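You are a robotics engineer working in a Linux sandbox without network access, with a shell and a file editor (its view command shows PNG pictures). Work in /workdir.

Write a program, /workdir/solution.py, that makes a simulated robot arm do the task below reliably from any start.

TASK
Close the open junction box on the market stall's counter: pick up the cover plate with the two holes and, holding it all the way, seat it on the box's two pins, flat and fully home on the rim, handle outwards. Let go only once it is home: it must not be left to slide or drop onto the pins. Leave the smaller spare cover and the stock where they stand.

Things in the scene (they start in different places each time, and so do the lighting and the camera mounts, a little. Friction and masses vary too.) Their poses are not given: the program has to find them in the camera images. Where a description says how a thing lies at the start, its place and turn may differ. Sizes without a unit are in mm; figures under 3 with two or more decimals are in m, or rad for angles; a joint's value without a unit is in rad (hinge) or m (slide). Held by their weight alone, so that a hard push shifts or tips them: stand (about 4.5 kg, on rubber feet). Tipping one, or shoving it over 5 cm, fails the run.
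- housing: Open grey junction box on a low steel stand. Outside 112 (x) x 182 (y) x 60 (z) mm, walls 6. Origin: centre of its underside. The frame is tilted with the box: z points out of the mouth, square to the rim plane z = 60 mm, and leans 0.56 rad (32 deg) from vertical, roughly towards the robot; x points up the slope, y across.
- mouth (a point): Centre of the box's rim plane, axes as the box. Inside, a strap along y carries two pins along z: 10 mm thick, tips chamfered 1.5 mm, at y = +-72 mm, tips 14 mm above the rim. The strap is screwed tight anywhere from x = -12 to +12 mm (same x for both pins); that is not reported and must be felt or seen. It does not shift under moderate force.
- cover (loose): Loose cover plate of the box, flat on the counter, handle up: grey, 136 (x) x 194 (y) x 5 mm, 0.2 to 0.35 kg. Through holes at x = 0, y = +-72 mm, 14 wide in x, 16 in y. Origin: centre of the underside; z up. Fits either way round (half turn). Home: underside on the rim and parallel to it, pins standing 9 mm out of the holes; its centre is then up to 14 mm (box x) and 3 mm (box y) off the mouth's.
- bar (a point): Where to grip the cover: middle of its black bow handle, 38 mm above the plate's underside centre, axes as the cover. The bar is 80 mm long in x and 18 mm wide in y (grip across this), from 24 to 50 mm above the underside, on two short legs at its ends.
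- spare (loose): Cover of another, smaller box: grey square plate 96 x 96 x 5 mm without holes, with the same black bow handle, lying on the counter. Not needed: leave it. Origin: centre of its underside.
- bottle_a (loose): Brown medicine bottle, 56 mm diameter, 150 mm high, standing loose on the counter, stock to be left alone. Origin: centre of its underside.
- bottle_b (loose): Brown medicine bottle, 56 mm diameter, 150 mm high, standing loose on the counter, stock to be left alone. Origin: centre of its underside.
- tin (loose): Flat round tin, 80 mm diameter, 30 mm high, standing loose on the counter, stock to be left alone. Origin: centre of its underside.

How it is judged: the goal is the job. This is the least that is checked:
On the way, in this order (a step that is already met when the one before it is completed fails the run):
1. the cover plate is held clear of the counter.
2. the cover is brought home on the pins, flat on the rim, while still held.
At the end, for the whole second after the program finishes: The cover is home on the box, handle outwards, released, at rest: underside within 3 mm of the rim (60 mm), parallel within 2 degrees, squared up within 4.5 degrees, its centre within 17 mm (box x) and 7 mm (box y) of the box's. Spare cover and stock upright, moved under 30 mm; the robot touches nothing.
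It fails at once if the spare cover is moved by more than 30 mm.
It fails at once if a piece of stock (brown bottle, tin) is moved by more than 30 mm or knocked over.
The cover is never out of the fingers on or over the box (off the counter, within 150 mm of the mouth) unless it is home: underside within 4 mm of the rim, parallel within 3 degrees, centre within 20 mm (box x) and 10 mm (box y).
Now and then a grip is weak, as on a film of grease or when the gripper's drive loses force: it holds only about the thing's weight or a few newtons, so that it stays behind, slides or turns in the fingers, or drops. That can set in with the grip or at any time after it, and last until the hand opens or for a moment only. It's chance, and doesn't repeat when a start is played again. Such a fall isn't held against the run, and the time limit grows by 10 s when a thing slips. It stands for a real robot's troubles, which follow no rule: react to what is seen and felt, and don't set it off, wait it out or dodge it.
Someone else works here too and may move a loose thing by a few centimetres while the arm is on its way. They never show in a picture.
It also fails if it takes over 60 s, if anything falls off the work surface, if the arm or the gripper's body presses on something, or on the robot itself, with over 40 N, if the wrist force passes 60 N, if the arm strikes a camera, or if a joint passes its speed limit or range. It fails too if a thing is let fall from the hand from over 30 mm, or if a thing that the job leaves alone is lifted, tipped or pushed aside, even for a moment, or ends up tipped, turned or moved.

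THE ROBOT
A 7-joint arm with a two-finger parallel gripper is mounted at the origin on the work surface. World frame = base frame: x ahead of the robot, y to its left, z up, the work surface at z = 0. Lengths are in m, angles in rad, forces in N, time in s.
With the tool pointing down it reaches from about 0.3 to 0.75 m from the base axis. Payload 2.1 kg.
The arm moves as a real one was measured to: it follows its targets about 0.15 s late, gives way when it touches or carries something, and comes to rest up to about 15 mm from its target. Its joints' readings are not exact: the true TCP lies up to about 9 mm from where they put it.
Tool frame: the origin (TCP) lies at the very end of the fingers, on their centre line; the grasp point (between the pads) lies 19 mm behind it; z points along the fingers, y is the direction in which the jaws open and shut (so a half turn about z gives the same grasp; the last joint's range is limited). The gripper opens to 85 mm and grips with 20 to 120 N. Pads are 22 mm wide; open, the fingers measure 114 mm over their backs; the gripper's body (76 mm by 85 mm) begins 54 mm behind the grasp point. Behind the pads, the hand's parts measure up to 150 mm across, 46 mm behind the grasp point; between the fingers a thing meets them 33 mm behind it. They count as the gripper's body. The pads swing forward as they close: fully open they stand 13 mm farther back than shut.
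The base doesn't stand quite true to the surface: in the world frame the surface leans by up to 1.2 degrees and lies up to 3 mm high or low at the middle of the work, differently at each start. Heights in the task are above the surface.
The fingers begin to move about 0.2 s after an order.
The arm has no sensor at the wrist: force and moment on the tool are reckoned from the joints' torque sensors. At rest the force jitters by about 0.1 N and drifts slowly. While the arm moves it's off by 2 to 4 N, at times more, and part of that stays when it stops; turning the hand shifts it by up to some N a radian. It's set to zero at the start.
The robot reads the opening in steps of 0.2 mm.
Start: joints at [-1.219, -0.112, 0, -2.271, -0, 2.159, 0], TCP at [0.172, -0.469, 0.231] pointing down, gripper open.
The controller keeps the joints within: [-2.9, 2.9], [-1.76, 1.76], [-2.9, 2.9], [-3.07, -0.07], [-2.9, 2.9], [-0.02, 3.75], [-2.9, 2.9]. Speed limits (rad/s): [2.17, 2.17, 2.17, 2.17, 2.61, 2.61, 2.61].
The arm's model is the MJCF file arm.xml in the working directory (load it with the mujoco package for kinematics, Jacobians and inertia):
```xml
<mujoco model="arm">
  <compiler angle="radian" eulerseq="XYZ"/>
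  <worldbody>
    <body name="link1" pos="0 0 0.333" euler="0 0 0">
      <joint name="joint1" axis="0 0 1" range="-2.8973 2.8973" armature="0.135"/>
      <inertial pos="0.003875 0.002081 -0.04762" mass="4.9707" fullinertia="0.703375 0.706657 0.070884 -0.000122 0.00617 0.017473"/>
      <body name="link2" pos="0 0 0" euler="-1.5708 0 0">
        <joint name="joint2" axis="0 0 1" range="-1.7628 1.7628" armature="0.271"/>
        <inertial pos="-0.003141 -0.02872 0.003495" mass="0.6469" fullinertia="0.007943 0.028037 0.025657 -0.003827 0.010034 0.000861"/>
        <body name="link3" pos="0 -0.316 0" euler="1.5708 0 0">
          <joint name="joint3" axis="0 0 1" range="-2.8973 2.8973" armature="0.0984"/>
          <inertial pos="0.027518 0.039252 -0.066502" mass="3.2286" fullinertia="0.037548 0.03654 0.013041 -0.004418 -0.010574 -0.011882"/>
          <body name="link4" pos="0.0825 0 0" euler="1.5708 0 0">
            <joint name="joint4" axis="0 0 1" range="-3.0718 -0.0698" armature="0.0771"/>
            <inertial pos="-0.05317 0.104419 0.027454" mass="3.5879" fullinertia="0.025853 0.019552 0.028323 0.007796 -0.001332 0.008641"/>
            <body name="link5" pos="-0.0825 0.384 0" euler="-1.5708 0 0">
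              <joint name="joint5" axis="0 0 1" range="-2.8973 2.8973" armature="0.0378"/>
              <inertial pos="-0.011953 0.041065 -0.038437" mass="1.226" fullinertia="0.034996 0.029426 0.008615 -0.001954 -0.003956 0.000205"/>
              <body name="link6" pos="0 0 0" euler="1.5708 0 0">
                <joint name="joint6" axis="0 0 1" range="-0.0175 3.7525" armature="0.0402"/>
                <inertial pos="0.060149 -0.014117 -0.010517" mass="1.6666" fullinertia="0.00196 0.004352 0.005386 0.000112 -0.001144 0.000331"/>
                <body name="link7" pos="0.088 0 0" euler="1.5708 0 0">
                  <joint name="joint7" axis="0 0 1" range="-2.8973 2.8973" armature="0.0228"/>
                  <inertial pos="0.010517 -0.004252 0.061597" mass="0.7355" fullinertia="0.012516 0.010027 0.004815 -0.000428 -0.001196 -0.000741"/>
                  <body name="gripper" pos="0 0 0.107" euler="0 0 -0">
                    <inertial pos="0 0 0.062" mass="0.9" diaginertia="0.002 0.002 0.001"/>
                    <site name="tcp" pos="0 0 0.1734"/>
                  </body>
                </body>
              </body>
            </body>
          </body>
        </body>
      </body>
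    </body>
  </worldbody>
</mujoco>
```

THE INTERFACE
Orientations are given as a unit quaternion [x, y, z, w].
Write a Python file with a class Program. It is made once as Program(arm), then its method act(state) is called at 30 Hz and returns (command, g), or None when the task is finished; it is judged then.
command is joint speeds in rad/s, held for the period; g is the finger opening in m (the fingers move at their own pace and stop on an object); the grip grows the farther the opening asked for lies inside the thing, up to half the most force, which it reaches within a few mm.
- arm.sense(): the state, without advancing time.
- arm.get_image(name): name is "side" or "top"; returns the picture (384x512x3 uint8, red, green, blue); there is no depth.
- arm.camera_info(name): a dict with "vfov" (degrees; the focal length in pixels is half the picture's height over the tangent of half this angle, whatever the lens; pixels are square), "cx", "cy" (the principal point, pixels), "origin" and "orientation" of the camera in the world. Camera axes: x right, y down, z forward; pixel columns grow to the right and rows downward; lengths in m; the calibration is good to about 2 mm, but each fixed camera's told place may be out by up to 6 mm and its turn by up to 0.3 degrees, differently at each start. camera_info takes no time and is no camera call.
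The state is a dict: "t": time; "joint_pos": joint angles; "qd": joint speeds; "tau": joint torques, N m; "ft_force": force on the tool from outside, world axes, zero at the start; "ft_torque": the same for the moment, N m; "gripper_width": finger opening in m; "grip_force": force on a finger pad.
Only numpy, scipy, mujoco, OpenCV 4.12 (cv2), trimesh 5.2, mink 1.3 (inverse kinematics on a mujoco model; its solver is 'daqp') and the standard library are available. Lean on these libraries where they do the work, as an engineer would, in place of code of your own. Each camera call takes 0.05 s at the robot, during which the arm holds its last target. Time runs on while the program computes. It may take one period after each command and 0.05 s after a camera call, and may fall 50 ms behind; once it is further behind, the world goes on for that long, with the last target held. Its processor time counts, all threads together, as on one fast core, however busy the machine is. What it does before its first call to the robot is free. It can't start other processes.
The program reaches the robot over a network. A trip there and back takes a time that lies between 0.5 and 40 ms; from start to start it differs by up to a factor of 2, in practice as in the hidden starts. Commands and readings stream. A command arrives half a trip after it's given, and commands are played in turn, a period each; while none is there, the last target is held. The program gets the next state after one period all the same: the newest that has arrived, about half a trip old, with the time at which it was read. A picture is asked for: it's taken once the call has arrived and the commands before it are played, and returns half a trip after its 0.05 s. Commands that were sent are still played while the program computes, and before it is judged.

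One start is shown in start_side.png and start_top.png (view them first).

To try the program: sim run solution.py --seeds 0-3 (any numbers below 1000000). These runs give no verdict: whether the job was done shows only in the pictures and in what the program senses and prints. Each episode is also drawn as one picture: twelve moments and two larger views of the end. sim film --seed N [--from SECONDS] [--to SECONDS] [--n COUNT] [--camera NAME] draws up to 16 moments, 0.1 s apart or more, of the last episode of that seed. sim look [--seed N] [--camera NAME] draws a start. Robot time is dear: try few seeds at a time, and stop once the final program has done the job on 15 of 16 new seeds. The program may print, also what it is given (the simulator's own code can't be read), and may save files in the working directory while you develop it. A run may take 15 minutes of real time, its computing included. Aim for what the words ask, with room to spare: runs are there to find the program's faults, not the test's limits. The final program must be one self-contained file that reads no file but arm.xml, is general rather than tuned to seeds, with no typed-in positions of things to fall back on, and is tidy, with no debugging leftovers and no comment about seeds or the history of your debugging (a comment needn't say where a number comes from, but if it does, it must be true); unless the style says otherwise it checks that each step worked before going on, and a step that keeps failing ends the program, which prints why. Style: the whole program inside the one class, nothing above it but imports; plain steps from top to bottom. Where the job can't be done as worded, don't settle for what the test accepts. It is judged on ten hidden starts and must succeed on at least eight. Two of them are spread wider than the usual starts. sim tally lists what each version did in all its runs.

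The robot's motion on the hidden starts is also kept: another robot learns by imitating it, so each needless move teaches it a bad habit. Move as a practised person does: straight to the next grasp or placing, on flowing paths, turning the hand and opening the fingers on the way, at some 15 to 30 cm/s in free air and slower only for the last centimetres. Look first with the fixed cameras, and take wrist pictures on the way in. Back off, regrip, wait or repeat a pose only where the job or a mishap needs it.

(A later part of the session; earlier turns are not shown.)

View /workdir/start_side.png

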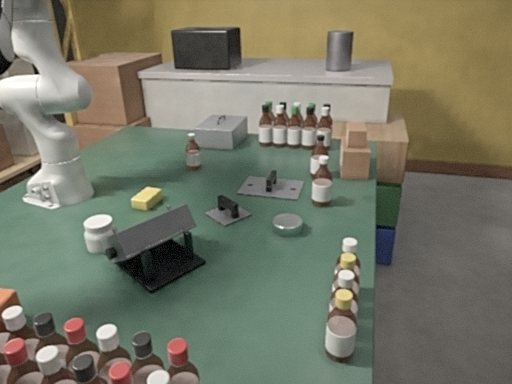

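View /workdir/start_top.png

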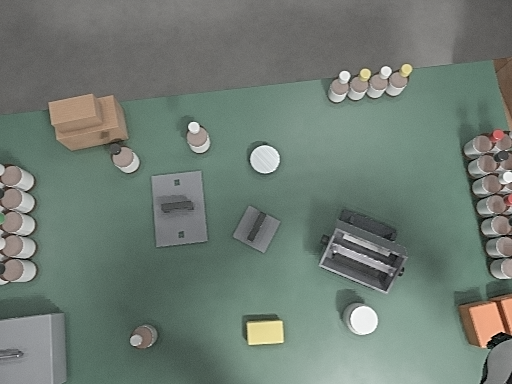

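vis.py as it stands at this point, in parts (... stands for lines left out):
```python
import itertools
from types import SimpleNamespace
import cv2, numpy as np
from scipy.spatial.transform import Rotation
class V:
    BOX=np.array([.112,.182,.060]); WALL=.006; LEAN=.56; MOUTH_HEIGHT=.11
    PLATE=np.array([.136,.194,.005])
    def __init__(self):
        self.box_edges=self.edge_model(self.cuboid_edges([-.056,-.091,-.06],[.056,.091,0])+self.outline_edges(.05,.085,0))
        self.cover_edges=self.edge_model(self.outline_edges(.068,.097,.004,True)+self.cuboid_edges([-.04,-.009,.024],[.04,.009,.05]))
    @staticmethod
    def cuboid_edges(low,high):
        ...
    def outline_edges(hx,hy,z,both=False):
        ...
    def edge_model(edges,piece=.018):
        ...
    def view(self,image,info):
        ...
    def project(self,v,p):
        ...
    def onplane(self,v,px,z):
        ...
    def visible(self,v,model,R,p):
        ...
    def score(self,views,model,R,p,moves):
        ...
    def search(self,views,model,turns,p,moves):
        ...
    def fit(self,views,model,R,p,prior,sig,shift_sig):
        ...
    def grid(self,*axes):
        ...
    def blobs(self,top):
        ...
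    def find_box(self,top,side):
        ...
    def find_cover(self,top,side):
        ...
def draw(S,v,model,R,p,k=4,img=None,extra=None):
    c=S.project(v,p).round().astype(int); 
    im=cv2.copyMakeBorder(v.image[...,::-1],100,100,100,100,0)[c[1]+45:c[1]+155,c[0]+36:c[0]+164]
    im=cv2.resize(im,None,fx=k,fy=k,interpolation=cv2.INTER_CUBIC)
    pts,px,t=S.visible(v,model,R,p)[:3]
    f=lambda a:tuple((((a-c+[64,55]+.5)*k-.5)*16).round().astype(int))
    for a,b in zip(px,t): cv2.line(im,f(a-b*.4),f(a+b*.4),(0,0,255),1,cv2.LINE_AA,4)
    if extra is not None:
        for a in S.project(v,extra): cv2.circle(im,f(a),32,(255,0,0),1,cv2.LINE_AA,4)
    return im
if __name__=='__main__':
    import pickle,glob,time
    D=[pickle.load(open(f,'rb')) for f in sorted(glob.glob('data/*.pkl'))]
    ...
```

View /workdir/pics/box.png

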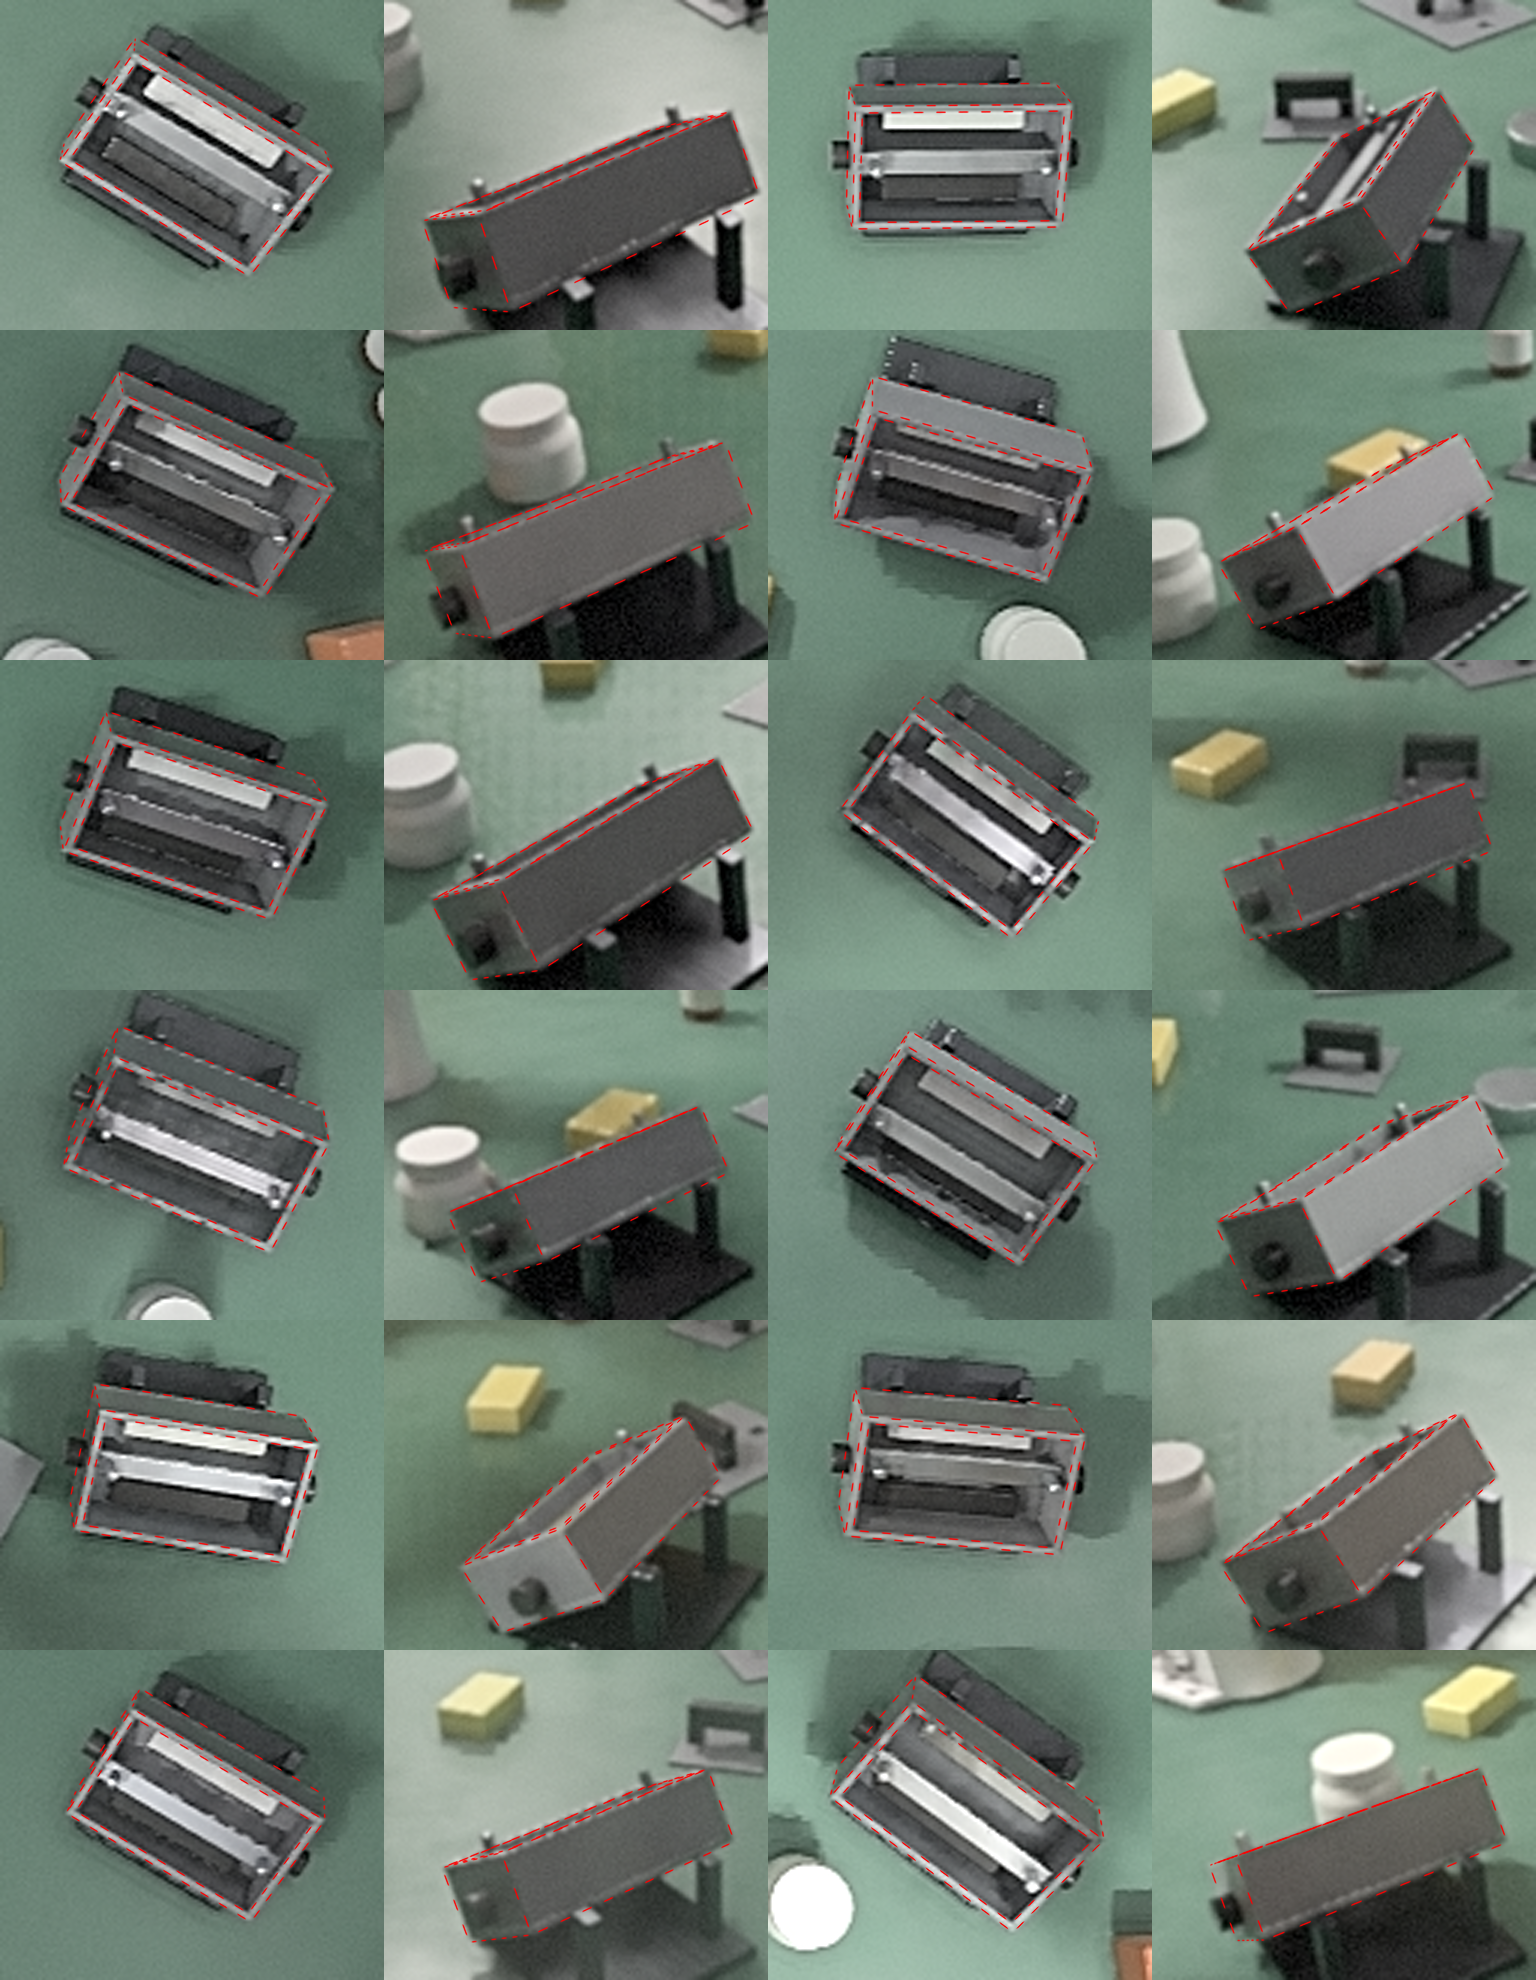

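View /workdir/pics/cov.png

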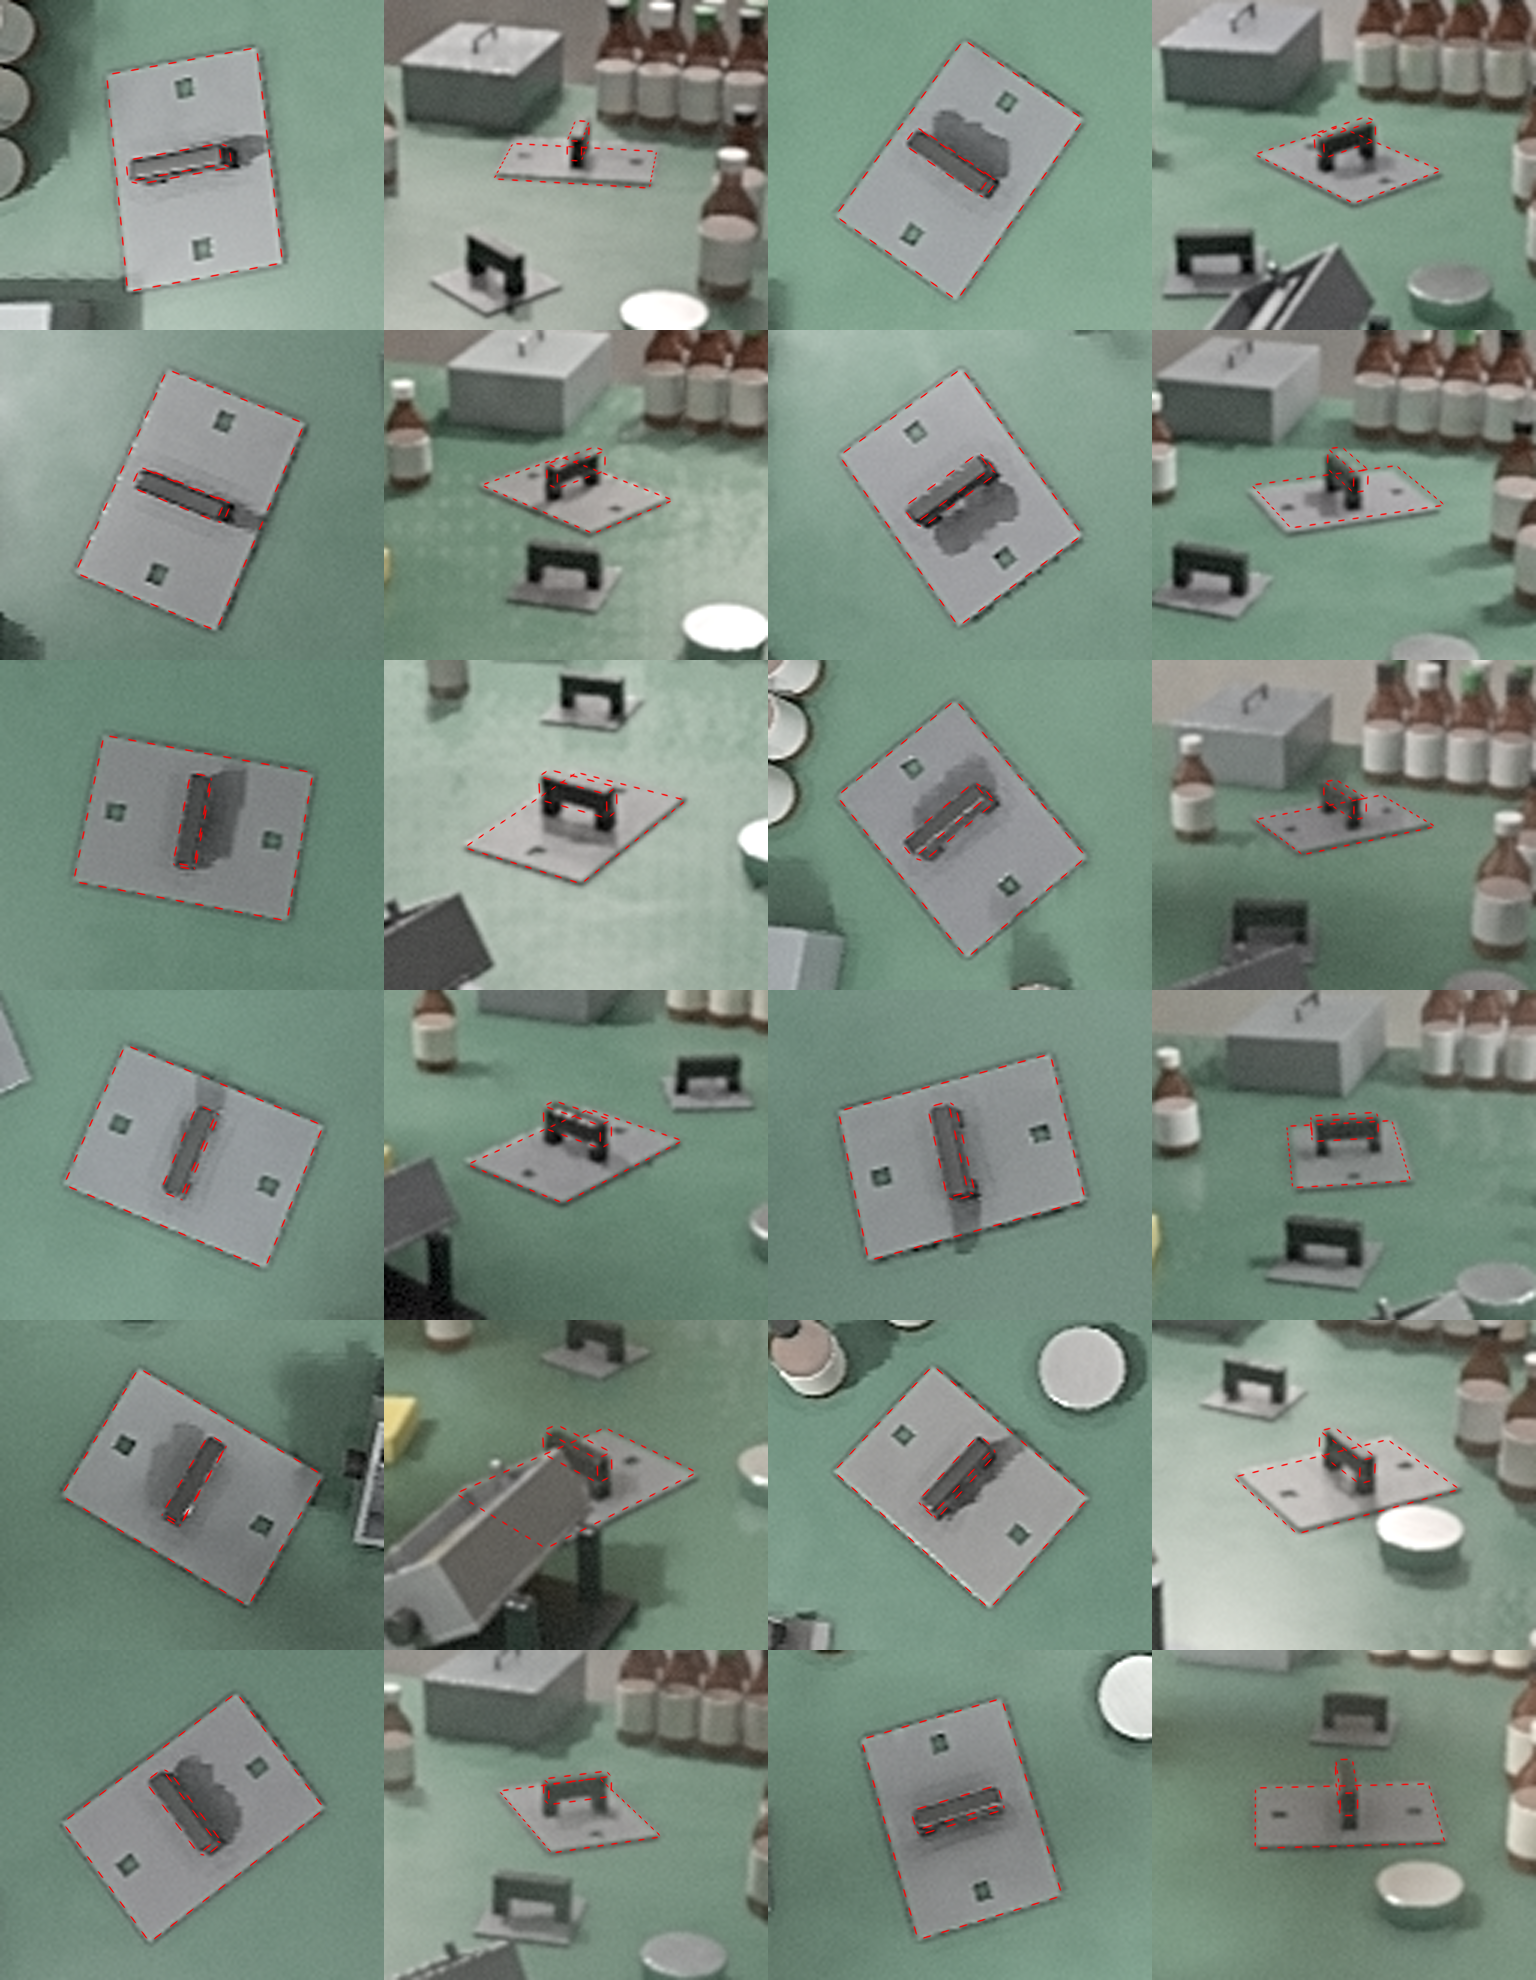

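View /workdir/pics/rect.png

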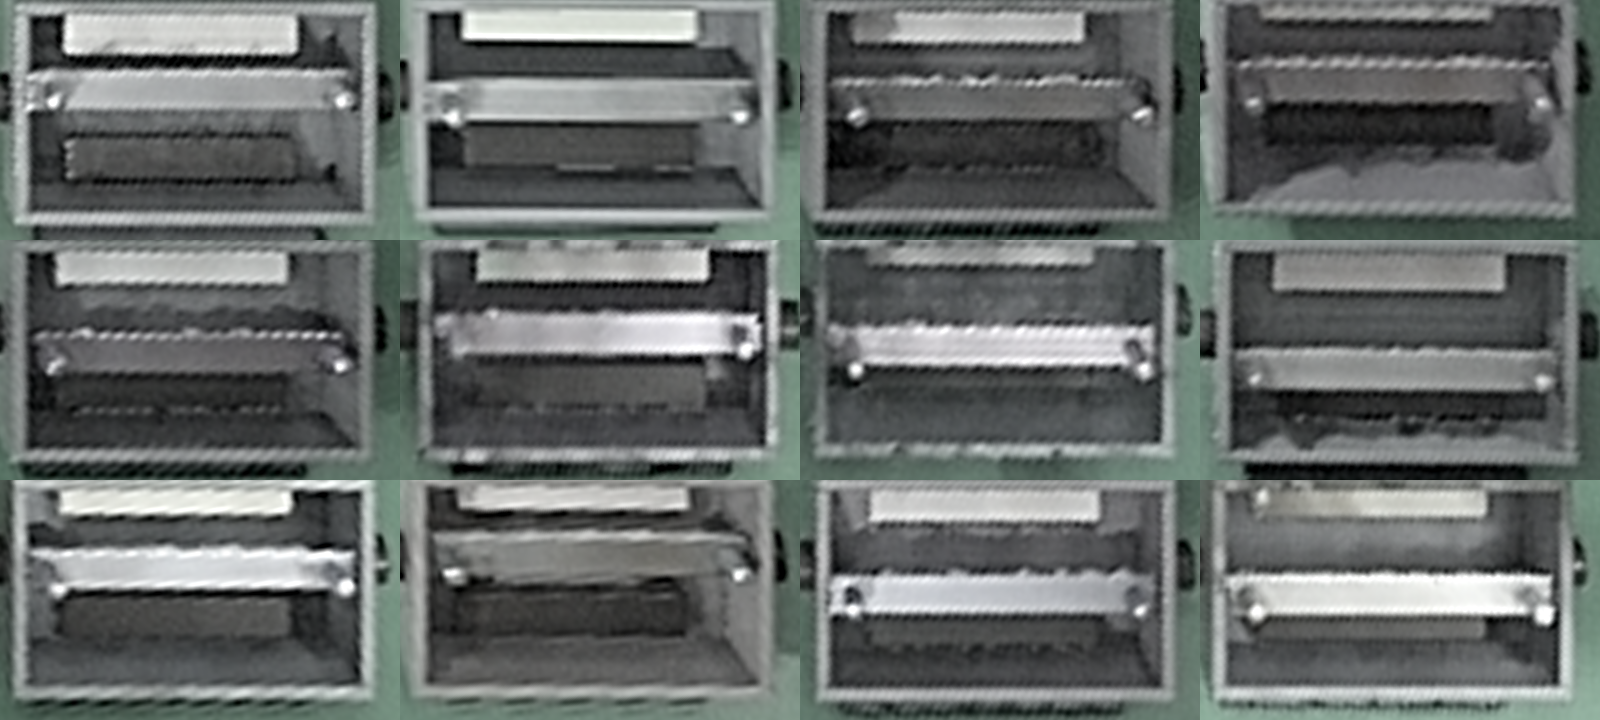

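```bash
cd /workdir; sed -i 's/MOUTH_HEIGHT=.11/MOUTH_HEIGHT=.095/' vis.py; cat > pins.py <<'E'
from vis import *
import pickle,glob,io,contextlib
import matplotlib
E
cat > pins.py <<'E'
from vis import *
import pickle,glob,io,contextlib
D=[pickle.load(open(f,'rb')) for f in sorted(glob.glob('data/*.pkl'))]
S=V();rows=[];T=[]
def samp(v,img,P,R,p):
    g=S.project(v,P@R.T+p).astype(np.float32)
    return cv2.remap(img,g.reshape(len(P),-1,2),None,cv2.INTER_CUBIC)
for d in D:
  for k in (0,1):
    top,side=[S.view(d[n][k],d[n+'_info']) for n in ('top','side')]
    with contextlib.redirect_stdout(io.StringIO()): R,p=S.find_box(top,side)
    xs=np.arange(-.016,.0161,.00025)
    L=top.tone[...,0]; dog=cv2.GaussianBlur(L,(0,0),.9)-cv2.GaussianBlur(L,(0,0),2.2)
    P=np.array([[(x,y,.014) for y in (-.072,.072)] for x in xs])
    s=samp(top,dog,P,R,p); g=xs[s.sum(1).argmax()]
    # strap profile at z=0
    xx=np.arange(-.04,.04,.00025)
    P=np.array([[(x,y,0) for y in np.arange(-.055,.055,.002)] for x in xx])
    pr=samp(top,np.ascontiguousarray(L),P,R,p).mean(1); gr=np.gradient(pr)
    c=(top.origin-p)@R
    m=(xx>g-.014)&(xx<g+.002); lo=xx[m][gr[m].argmax()]
    m=(xx>g+.006)&(xx<g+.024); hi=xx[m][gr[m].argmin()]
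    # side
    cs=(side.origin-p)@R; u=np.array([-cs[1],cs[0],0]);u/=np.linalg.norm(u)
    out=[]
    for y in(-.072,.072):
        def tone(o): return samp(side,side.tone,np.array([[np.array([x,y,z])+u*o for z in (.007,.009,.011)] for x in xs]),R,p).mean(1)
        e=np.linalg.norm(tone(.0065)-tone(.0035),axis=1)*np.linalg.norm(tone(-.0065)-tone(-.0035),axis=1)
        out.append(xs[e.argmax()])
    print(np.round(np.array([g,*xs[s.argmax(0)],lo,hi,hi-lo,*out])*1000,1),'tan %.2f'%(c[0]/c[2]),'u %.2f'%u[0]); rows.append((g,lo,hi,c[0]/c[2],np.mean(out)))
    if k==0: T.append(draw(S,side,S.box_edges[:1],R,p,extra=np.array([[g,y,z] for y in(-.072,.072) for z in (.014,.007)])@R.T+p))
r=np.array(rows)
for j in (1,2):
    A=np.c_[np.ones(len(r)),r[:,3]]; b=r[:,j]-r[:,0]; x=np.linalg.lstsq(A,b,rcond=None)[0]; print(x,np.round((b-A@x)*1000,1)[::2])
cv2.imwrite('pics/box.png',np.vstack([np.hstack(T[i:i+3]) for i in range(0,12,3)]))
E
python pins.py
```

View /workdir/pics/box.png

```text
[10.5 10.5 10.   2.5 23.3 20.8 14.5 14.3] tan 0.26 u 0.38
[10.5 10.8 10.   2.5 23.3 20.8 15.3 15. ] tan 0.26 u 0.38
[ 1.8  2.   1.  -5.5 15.8 21.3  0.3  2.3] tan 0.38 u 0.82
[ 1.5  2.3  0.8 -5.5 15.8 21.3  1.3  2. ] tan 0.38 u 0.82
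[ 3.3  3.5  2.5 -4.5 16.  20.5 -2.5 -1.7] tan 0.35 u 0.27
[ 3.3  3.5  2.5 -4.7 16.  20.8  0.5  2.5] tan 0.35 u 0.27
[ 8.5  8.3  8.5  1.  23.5 22.5  7.8  2.8] tan 0.57 u 0.59
[ 8.3  8.3  8.3  0.8 24.  23.3  8.   2.5] tan 0.57 u 0.59
[ -1.7  -1.7  -2.5 -11.    9.8  20.8  -2.5  -1.7] tan 0.37 u 0.45
[ -2.   -1.7  -2.5 -11.2   9.8  21.   -2.5  -1.5] tan 0.37 u 0.45
[ 5.   4.8  5.5 -2.2 19.  21.3  3.5  2.3] tan 0.37 u 0.47
[  5.    5.    5.5  -2.7  19.5  22.3   2.  -16. ] tan 0.37 u 0.47
[ -4.5  -4.5  -4.5 -10.   10.   20.   -4.7  -9. ] tan 0.53 u 0.51
[ -4.5  -4.7  -4.5 -10.2  10.   20.3  -2.   -3.2] tan 0.53 u 0.51
[-10.2 -10.7 -10.2 -19.    2.5  21.5  -8.5  -9. ] tan 0.26 u 0.59
[-10.5 -10.5 -10.  -19.2   2.3  21.5  -9.5 -10.5] tan 0.27 u 0.59
[ 5.8  6.8  5.3 -0.7 20.8 21.5  4.8  3.5] tan 0.43 u 0.71
[ 5.8  7.   5.5 -0.5 20.8 21.3  3.5  3.5] tan 0.44 u 0.71
[13.  13.  12.8  0.8 28.  27.3  9.  14.5] tan 0.49 u 0.67
[13.  13.5 12.8  0.8 28.  27.3  6.8 14.3] tan 0.49 u 0.67
[ -5.5  -5.   -5.5 -12.    7.5  19.5  -3.7  -6.2] tan 0.36 u 0.45
[ -5.2  -4.7  -5.  -11.7   7.8  19.5  -3.2  -5.5] tan 0.37 u 0.46
[ -6.7  -7.5  -5.7 -13.2   8.   21.3  -7.   -1.7] tan 0.41 u 0.24
[ -6.7  -7.5  -6.  -13.2   8.   21.3  -8.   -2.7] tan 0.41 u 0.24
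[-0.00822961  0.00114797] [-0.1  0.5  0.1  0.1 -1.4  0.5  2.1 -0.8  1.2 -4.6  1.3  1.3]
[0.01003843 0.00946967] [ 0.2  0.4 -0.6 -0.4 -2.1  0.4 -0.6  0.2  0.9  0.3 -0.4  0.8]
```

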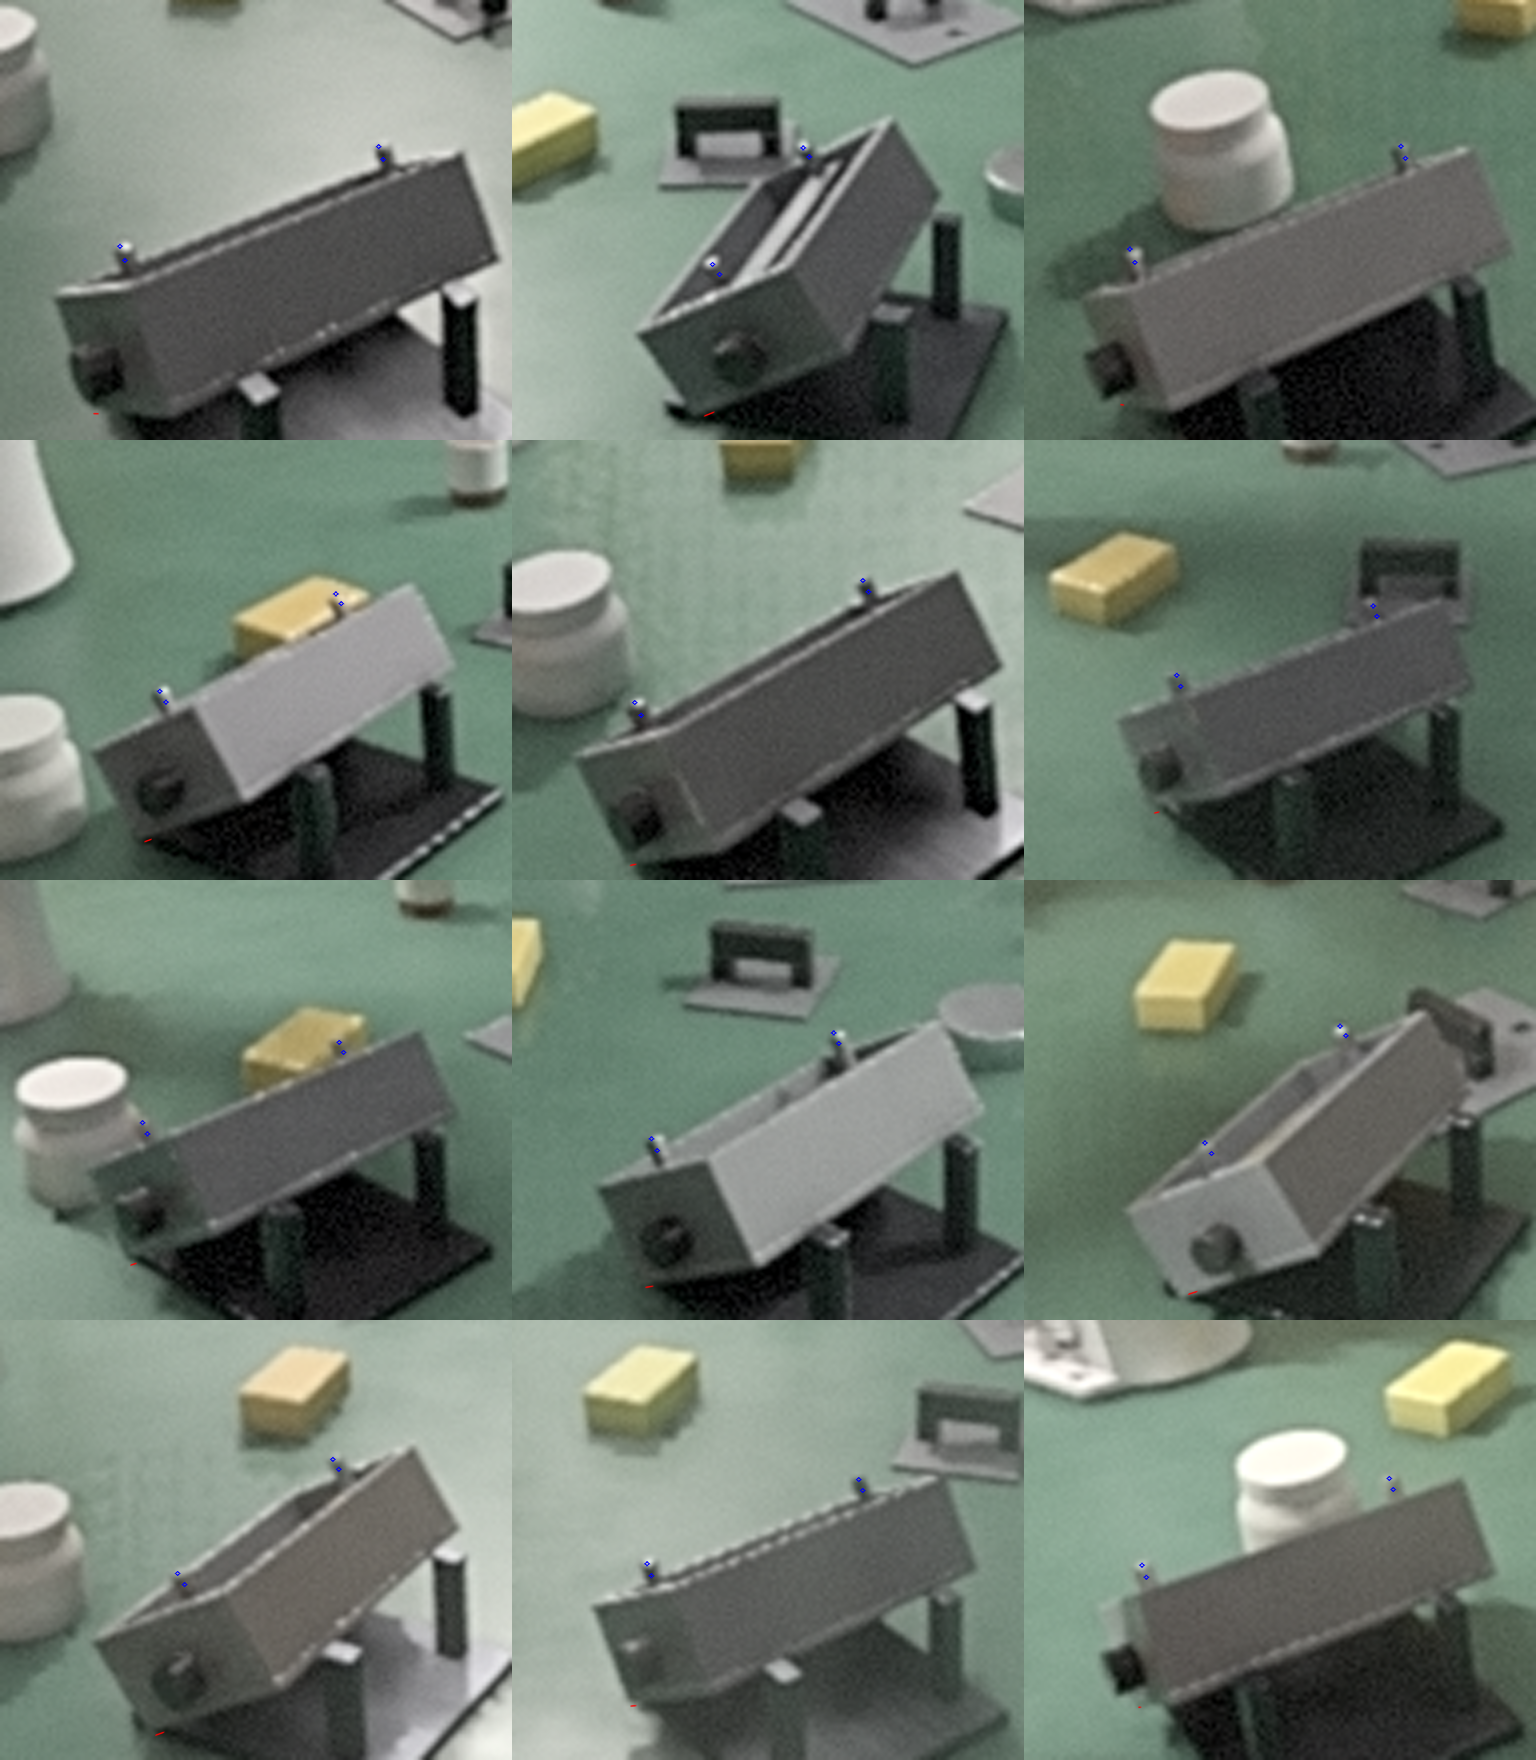

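```bash
cd /workdir; mkdir -p logs; (cat vis.py | sed '/^def draw/,$d'; cat <<'E'
import mujoco, mink, pickle, time
from collections import deque
class Program(V):
    DT=1/30
    def __init__(self,arm):
        V.__init__(self); self.arm=arm
        self.model=mujoco.MjModel.from_xml_path('arm.xml'); self.data=mujoco.MjData(self.model)
        self.ik=mink.Configuration(self.model)
        self.task=mink.FrameTask('tcp','site',1.,.4,lm_damping=1e-3); self.post=mink.PostureTask(self.model,[0,0,.02,0,.005,0,0])
        self.post.set_target(np.zeros(7)); self.lim=[mink.ConfigurationLimit(self.model,min_distance_from_limits=.03)]
        self.log=[];self.shots=[];self.g=.085;self.job=self.steps();self.tag=''
    def fk(self,q):
        self.data.qpos[:]=q; mujoco.mj_kinematics(self.model,self.data)
        return self.data.site_xmat[0].reshape(3,3).copy(),self.data.site_xpos[0].copy()
    def act(self,st):
        self.st=st; self.R,self.p=self.fk(st['joint_pos'])
        try: next(self.job)
        except StopIteration:
            pickle.dump((self.log,self.shots,self.box,self.cov,self.pin),open(f'/workdir/logs/{time.time():.2f}.pkl','wb')); return None
        self.trail.append(self.aim)
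        tr=list(self.trail)
        def avg(t): return Rotation.from_matrix([x[0] for x in t]).mean().as_matrix(),np.mean([x[1] for x in t],0)
        R,p=avg(tr[-6:]); Rd,pd=avg(tr[:6])
        err=np.r_[pd-self.p,Rotation.from_matrix(Rd@self.R.T).as_rotvec()]
        self.bias+=self.ki*err*self.DT
        Rt=Rotation.from_rotvec(self.bias[3:]).as_matrix()@R
        self.task.set_target(mink.SE3.from_rotation_and_translation(mink.SO3.from_matrix(Rt),p+self.bias[:3]))
        v=mink.solve_ik(self.ik,[self.task,self.post],self.DT,'daqp',1e-6,limits=self.lim)
        v/=max(1,abs(v).max()/1.7)
        self.ik.integrate_inplace(v,self.DT)
        self.log.append(dict(st,tag=self.tag,R=self.R,p=self.p,Rr=R,pr=p,err=err,bias=self.bias.copy(),qc=self.ik.q.copy()))
        return v,self.g
    def shot(self,names=('top','side')):
        out=[]
        for n in names:
            a=self.arm.sense(); im=self.arm.get_image(n); b=self.arm.sense()
            self.shots.append(dict(name=n,im=im,info=self.arm.camera_info(n),a=a,b=b,tag=self.tag)); out.append(im)
        return out
    def path(self,pts,R,speed=.28,end=.06,turn=(0,.8)):
        R0,p0=self.aim; pts=[p0,*pts]; line=[p0]
        for a,b,c in zip(pts,pts[1:],pts[2:]):
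            i=b+(a-b)*min(.6 if a is p0 else .4,.14/np.linalg.norm(a-b)); o=b+(c-b)*min(.6,.14/np.linalg.norm(c-b))
            line+=[(1-t)**2*i+2*t*(1-t)*b+t*t*o for t in np.linspace(0,1,12)]
        line=np.array(line+[pts[-1]]); S=np.r_[0,np.cumsum(np.linalg.norm(np.diff(line,axis=0),axis=1))]
        w=Rotation.from_matrix(R@R0.T).as_rotvec(); s=0;v=0
        while s<S[-1]:
            v=min(speed,v+1.*self.DT,end+2.5*(S[-1]-s)); s=min(S[-1],s+v*self.DT)
            u=np.clip((s/S[-1]-turn[0])/(turn[1]-turn[0]),0,1)
            self.aim=Rotation.from_rotvec(w*u*u*(3-2*u)).as_matrix()@R0,np.array([np.interp(s,S,c) for c in line.T])
            yield S[-1]-s
    def wait(self,t):
        for _ in range(round(t*30)): yield
    def steps(self):
        self.ik.update(self.st['joint_pos']); self.aim=(self.R,self.p); self.trail=deque([self.aim]*11,11); self.bias=np.zeros(6); self.ki=0
        ims=self.shot(); top,side=[self.view(i,self.arm.camera_info(n)) for i,n in zip(ims,('top','side'))]
        Rb,pb=self.box=self.find_box(top,side); Rc,pc=self.cov=self.find_cover(top,side)
        xs=np.arange(-.014,.0141,.00025);L=top.tone[...,0]; dog=cv2.GaussianBlur(L,(0,0),.9)-cv2.GaussianBlur(L,(0,0),2.2)
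        P=np.array([[(x,y,.014) for y in (-.072,.072)] for x in xs])
        self.pin=xs[cv2.remap(dog,self.project(top,P@Rb.T+pb).astype(np.float32),None,cv2.INTER_CUBIC).sum(1).argmax()]-.0007
        if Rc[:2,0]@pc[:2]<0: Rc=Rc@np.diag([-1,-1,1])
        F=np.diag([1,-1,-1.]); self.g=.07; self.tag='reach'; marks=[.3,.18,.12,.06]
        for left in self.path([np.r_[pc[:2],.22],pc+[0,0,.022]],Rc@F):
            if marks and left<marks[0]: marks.pop(0); self.shot()
            self.ki=2. if left<.15 else 0
            yield
        self.tag='settle'; yield from self.wait(.8); self.shot()
        self.tag='close'; self.ki=0; self.g=0; yield from self.wait(1.3); self.shot()
        self.tag='carry'; seat=pb+Rb@[self.pin,0,.022]; n=Rb[:,2]; marks=[.3,.1,.04]
        for left in self.path([np.r_[pc[:2],.22],seat+.12*n,seat+.04*n],Rb@F,turn=(.15,.9)):
            if marks and left<marks[0]: marks.pop(0); self.shot()
            self.ki=2. if left<.15 else 0
            yield
        self.tag='hover'; yield from self.wait(1); self.shot()
        ims=self.shot(); 
        Rc,pc=self.R@F,self.p-.022*(self.R@F)[:,2]
        c=side.centre; top,side=[self.view(i,self.arm.camera_info(n)) for i,n in zip(ims,('top','side'))]; side.centre=c
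        sp=np.arange(-.018,.019,.003)
        s,R,p=self.search([top,side],self.cover_edges,[Rc],pc,self.grid(sp,sp,sp))
        R,p,sh,sd,ql=self.fit([top,side],self.cover_edges,R,p,(R,p),[.01,.01,.01,.02,.02,.02],.2)
        print('held',s,ql,(p-pc)@Rb,Rotation.from_matrix(Rc.T@R).as_rotvec(),sd)
        hR,hp=self.R.T@R,self.R.T@(p-self.p)
        Rt=Rb@hR.T; seat=pb+Rb@[self.pin,0,0]-Rt@hp; print('seat',seat)
        self.tag='align'
        yield from self.path([seat+.025*n],Rt); yield from self.wait(.8); self.shot()
        self.tag='down'; f0=self.st['ft_force']
        for _ in self.path([seat-.03*n],Rt,speed=.02):
            f=(self.st['ft_force']-f0)@n
            if f>4: self.ki=0
            if f>12: break
            yield
        self.tag='press'; yield from self.wait(.6); self.shot(); print('at',(self.p-seat)@Rb,(self.st['ft_force']-f0)@Rb)
        if (self.p-seat)@n<.004:
            self.tag='open'; self.g=.06; yield from self.wait(.8)
            self.tag='away'; yield from self.path([seat+.1*n],Rt); yield from self.wait(.3); self.shot()
E
) > proto.py; sim run proto.py --seeds 0,3 || sim run proto.py --seeds 0-1; ls pics logs
```

```text
seed 0: ran (20.84 s, 0.44 s of it while the program computed)
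  peaks (forces smoothed over 0.04 s; joint_speed as a share of its limit): {'wrist_N': 21.63, 'joint_speed': 0.58}
  printed:
      box cands [0.1  0.12 0.12 0.18 0.24 0.3  0.7 ]
      box [0.7  0.64 0.65] [ 0.5704 -0.3786  0.0978] [-0.597 -0.575  0.006] rel yaw -0.01 r 0.68 [-3.1  1.1] [0.4 0.6 1.9 3.4 3.2 2.9]
      cover cands [0.08 0.09 0.14 0.22 0.32 0.37 0.66]
      cover [0.66 0.64] [0.505  0.4334 0.0054] [ 1.726 -0.     0.   ] [ 0.5 -0.7] [0.4 1.  2.7 6.3 5.9 4.4]
    held 0.4550579956599644 0.6033281227418362 [-0.01025421  0.00443971  0.00542252] [-0.0025072   0.01094198 -0.0025436 ] [0.00031757 0.00034412 0.00044803 0.00335372 0.00288996 0.00453534
     0.18888939 0.1986566 ]
    seat [ 0.57422061 -0.38660639  0.12246706]
    at [ 0.00100902 -0.00049666 -0.00190604] [-5.24811921  0.78047014 22.49300673]
seed 3: stopped at 10.67 s: the arm or the gripper's body pressed on something with over 40 N (10.67 s, 0.33 s of it while the program computed)
  peaks (forces smoothed over 0.04 s; joint_speed as a share of its limit): {'wrist_N': 8.41, 'joint_speed': 0.76}; upsets: ['cover was moved 25 mm at 3.3 s']
  printed:
      box cands [0.16 0.16 0.2  0.29 0.63]
      box [0.63 0.58 0.61] [ 0.3817 -0.2129  0.0874] [-0.259 -0.578  0.023] rel yaw 0.25 r 0.44 [ 2.3 -0.5] [0.2 0.4 2.2 3.6 3.6 3.1]
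      cover cands [0.1  0.21 0.21 0.4  0.67]
      cover [0.67 0.7 ] [ 0.5277  0.3461 -0.0026] [ 2.241  0.    -0.012] [-1.5  1.5] [0.5 0.8 2.8 4.8 4.7 4.7]
seed 0 drawn, picture: /workdir/pics/film_14_0.png
seed 3 drawn, picture: /workdir/pics/film_14_3.png
2 run
logs:
1799224987.44.pkl

pics:
all_side.png
all_top.png
big_side.png
big_top.png
box.png
cov.png
film_14_0.png
film_14_3.png
look_1.png
rect.png
```

View /workdir/pics/film_14_0.png

View /workdir/pics/film_14_3.png

```bash
cd /workdir; cat > lg.py <<'E'
import pickle,glob,sys,numpy as np,cv2
np.set_printoptions(precision=1,suppress=True,linewidth=200)
log,shots,box,cov,pin=pickle.load(open(sorted(glob.glob('logs/*'))[-1],'rb'))
Rb,pb=box
for l in log[::4]:
    B=Rb if l['tag'] not in('reach','settle','close') else np.eye(3)
    print('%.2f %-6s'%(l['t'],l['tag']),l['p']@B*1e3,'e',l['err'][:3]@B*1e3,l['err'][3:]@B*1e3,'b',l['bias'][:3]@B*1e3,l['bias'][3:]@B*1e3,'F',l['ft_force']@B,l['ft_torque']@B*10,'%.1f %.0f'%(l['gripper_width']*1e3,l['grip_force']))
print([(s['name'],round(s['a']['t'],3),round(s['b']['t'],3)) for s in shots])
for n in('top','side'):
    T=[s['im'][...,::-1] for s in shots if s['name']==n][1:]
    T+=[T[0]*0]*(-len(T)%3)
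    cv2.imwrite(f'pics/all_{n}.png',np.vstack([np.hstack(T[i:i+3]) for i in range(0,len(T),3)]))
E
python lg.py
```

View /workdir/pics/all_top.png

View /workdir/pics/all_side.png

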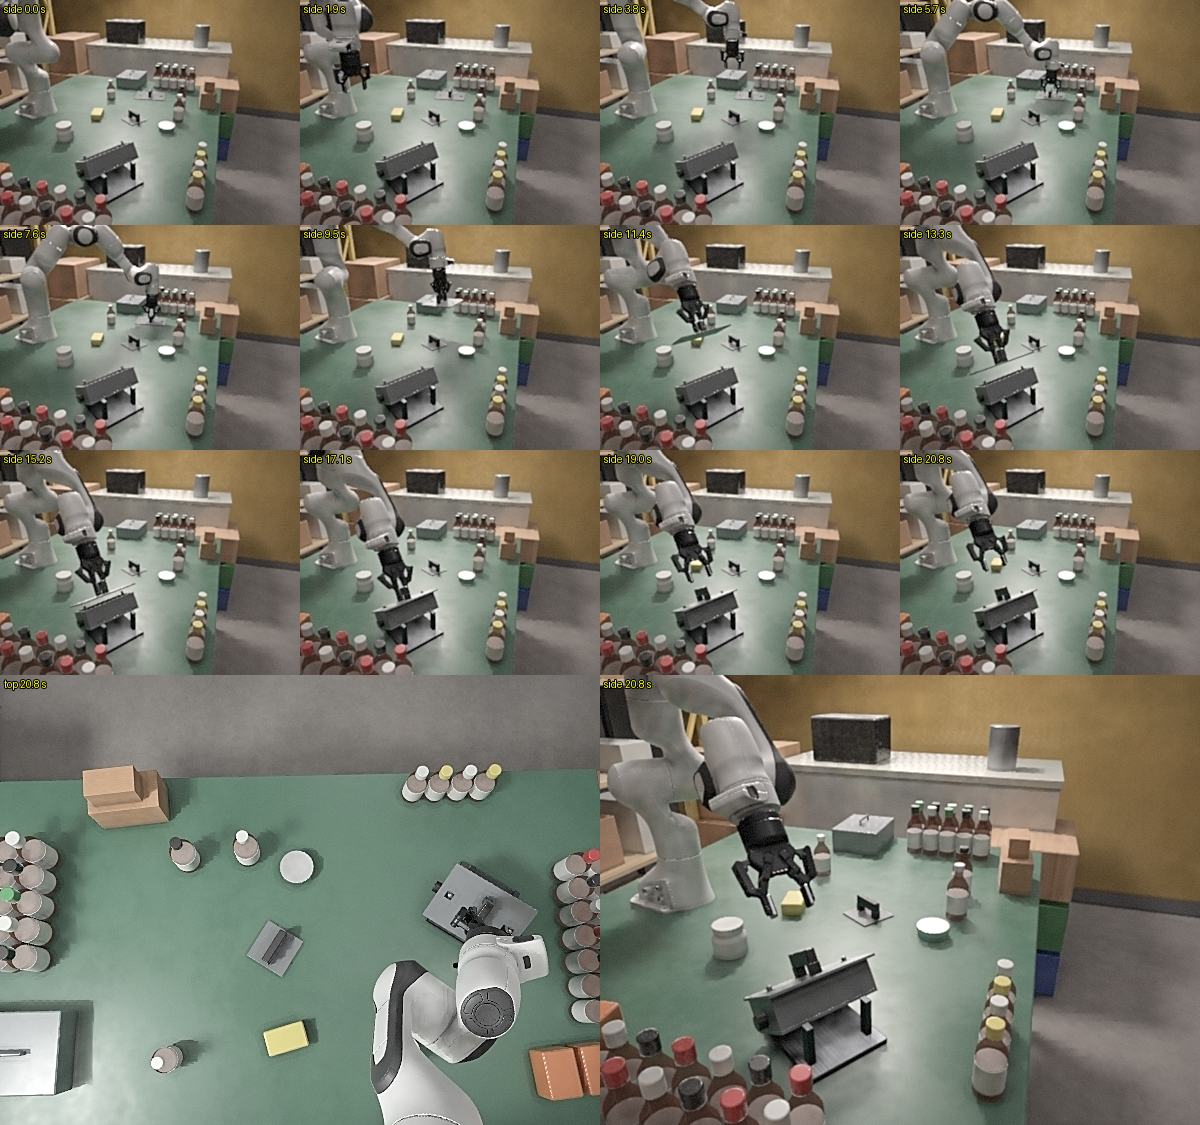

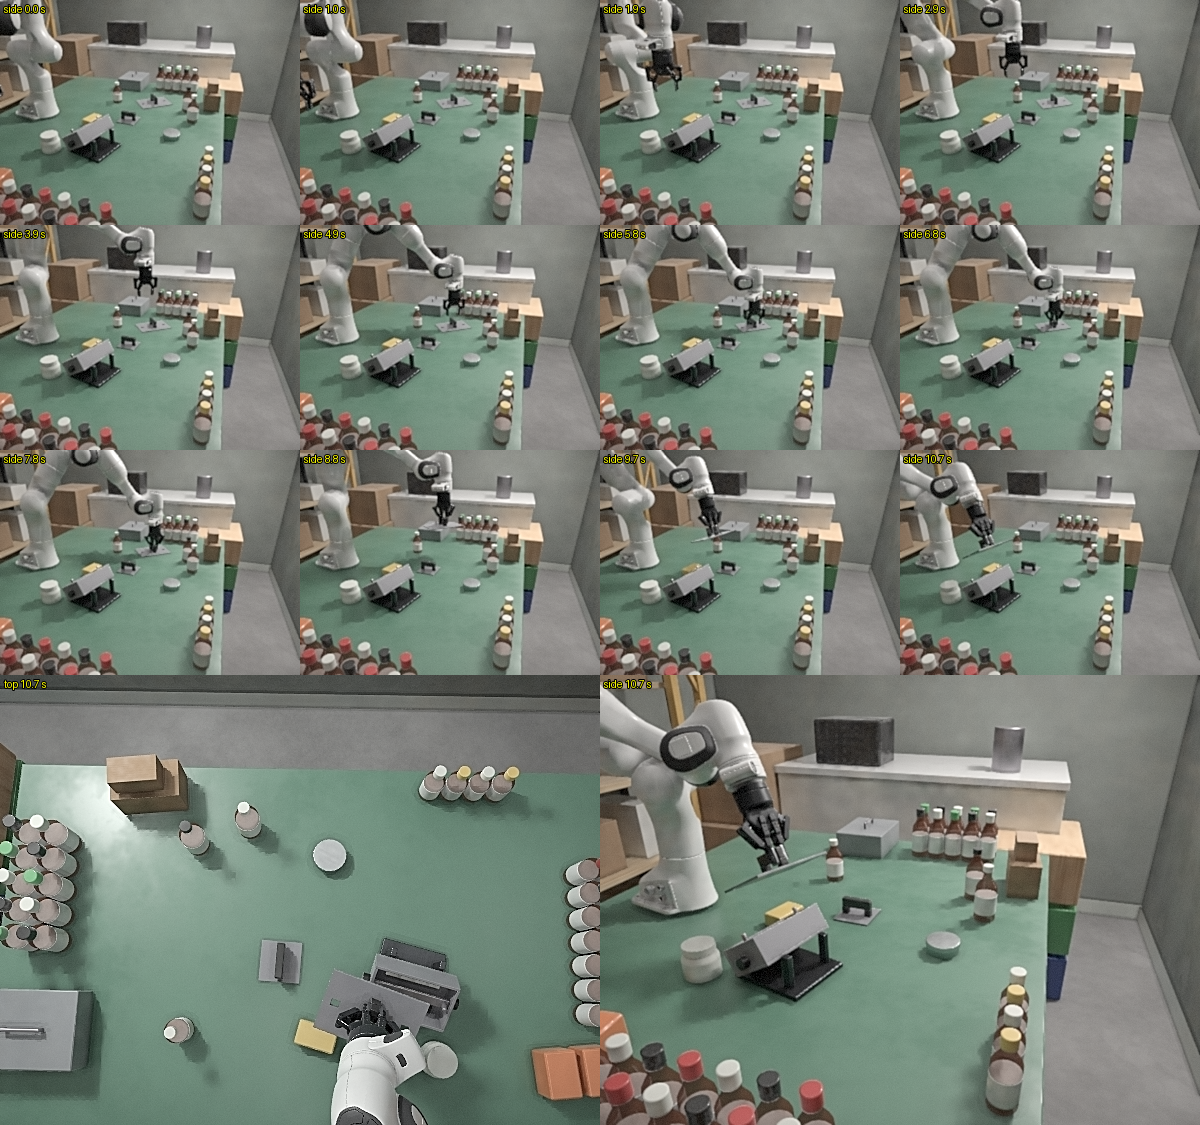

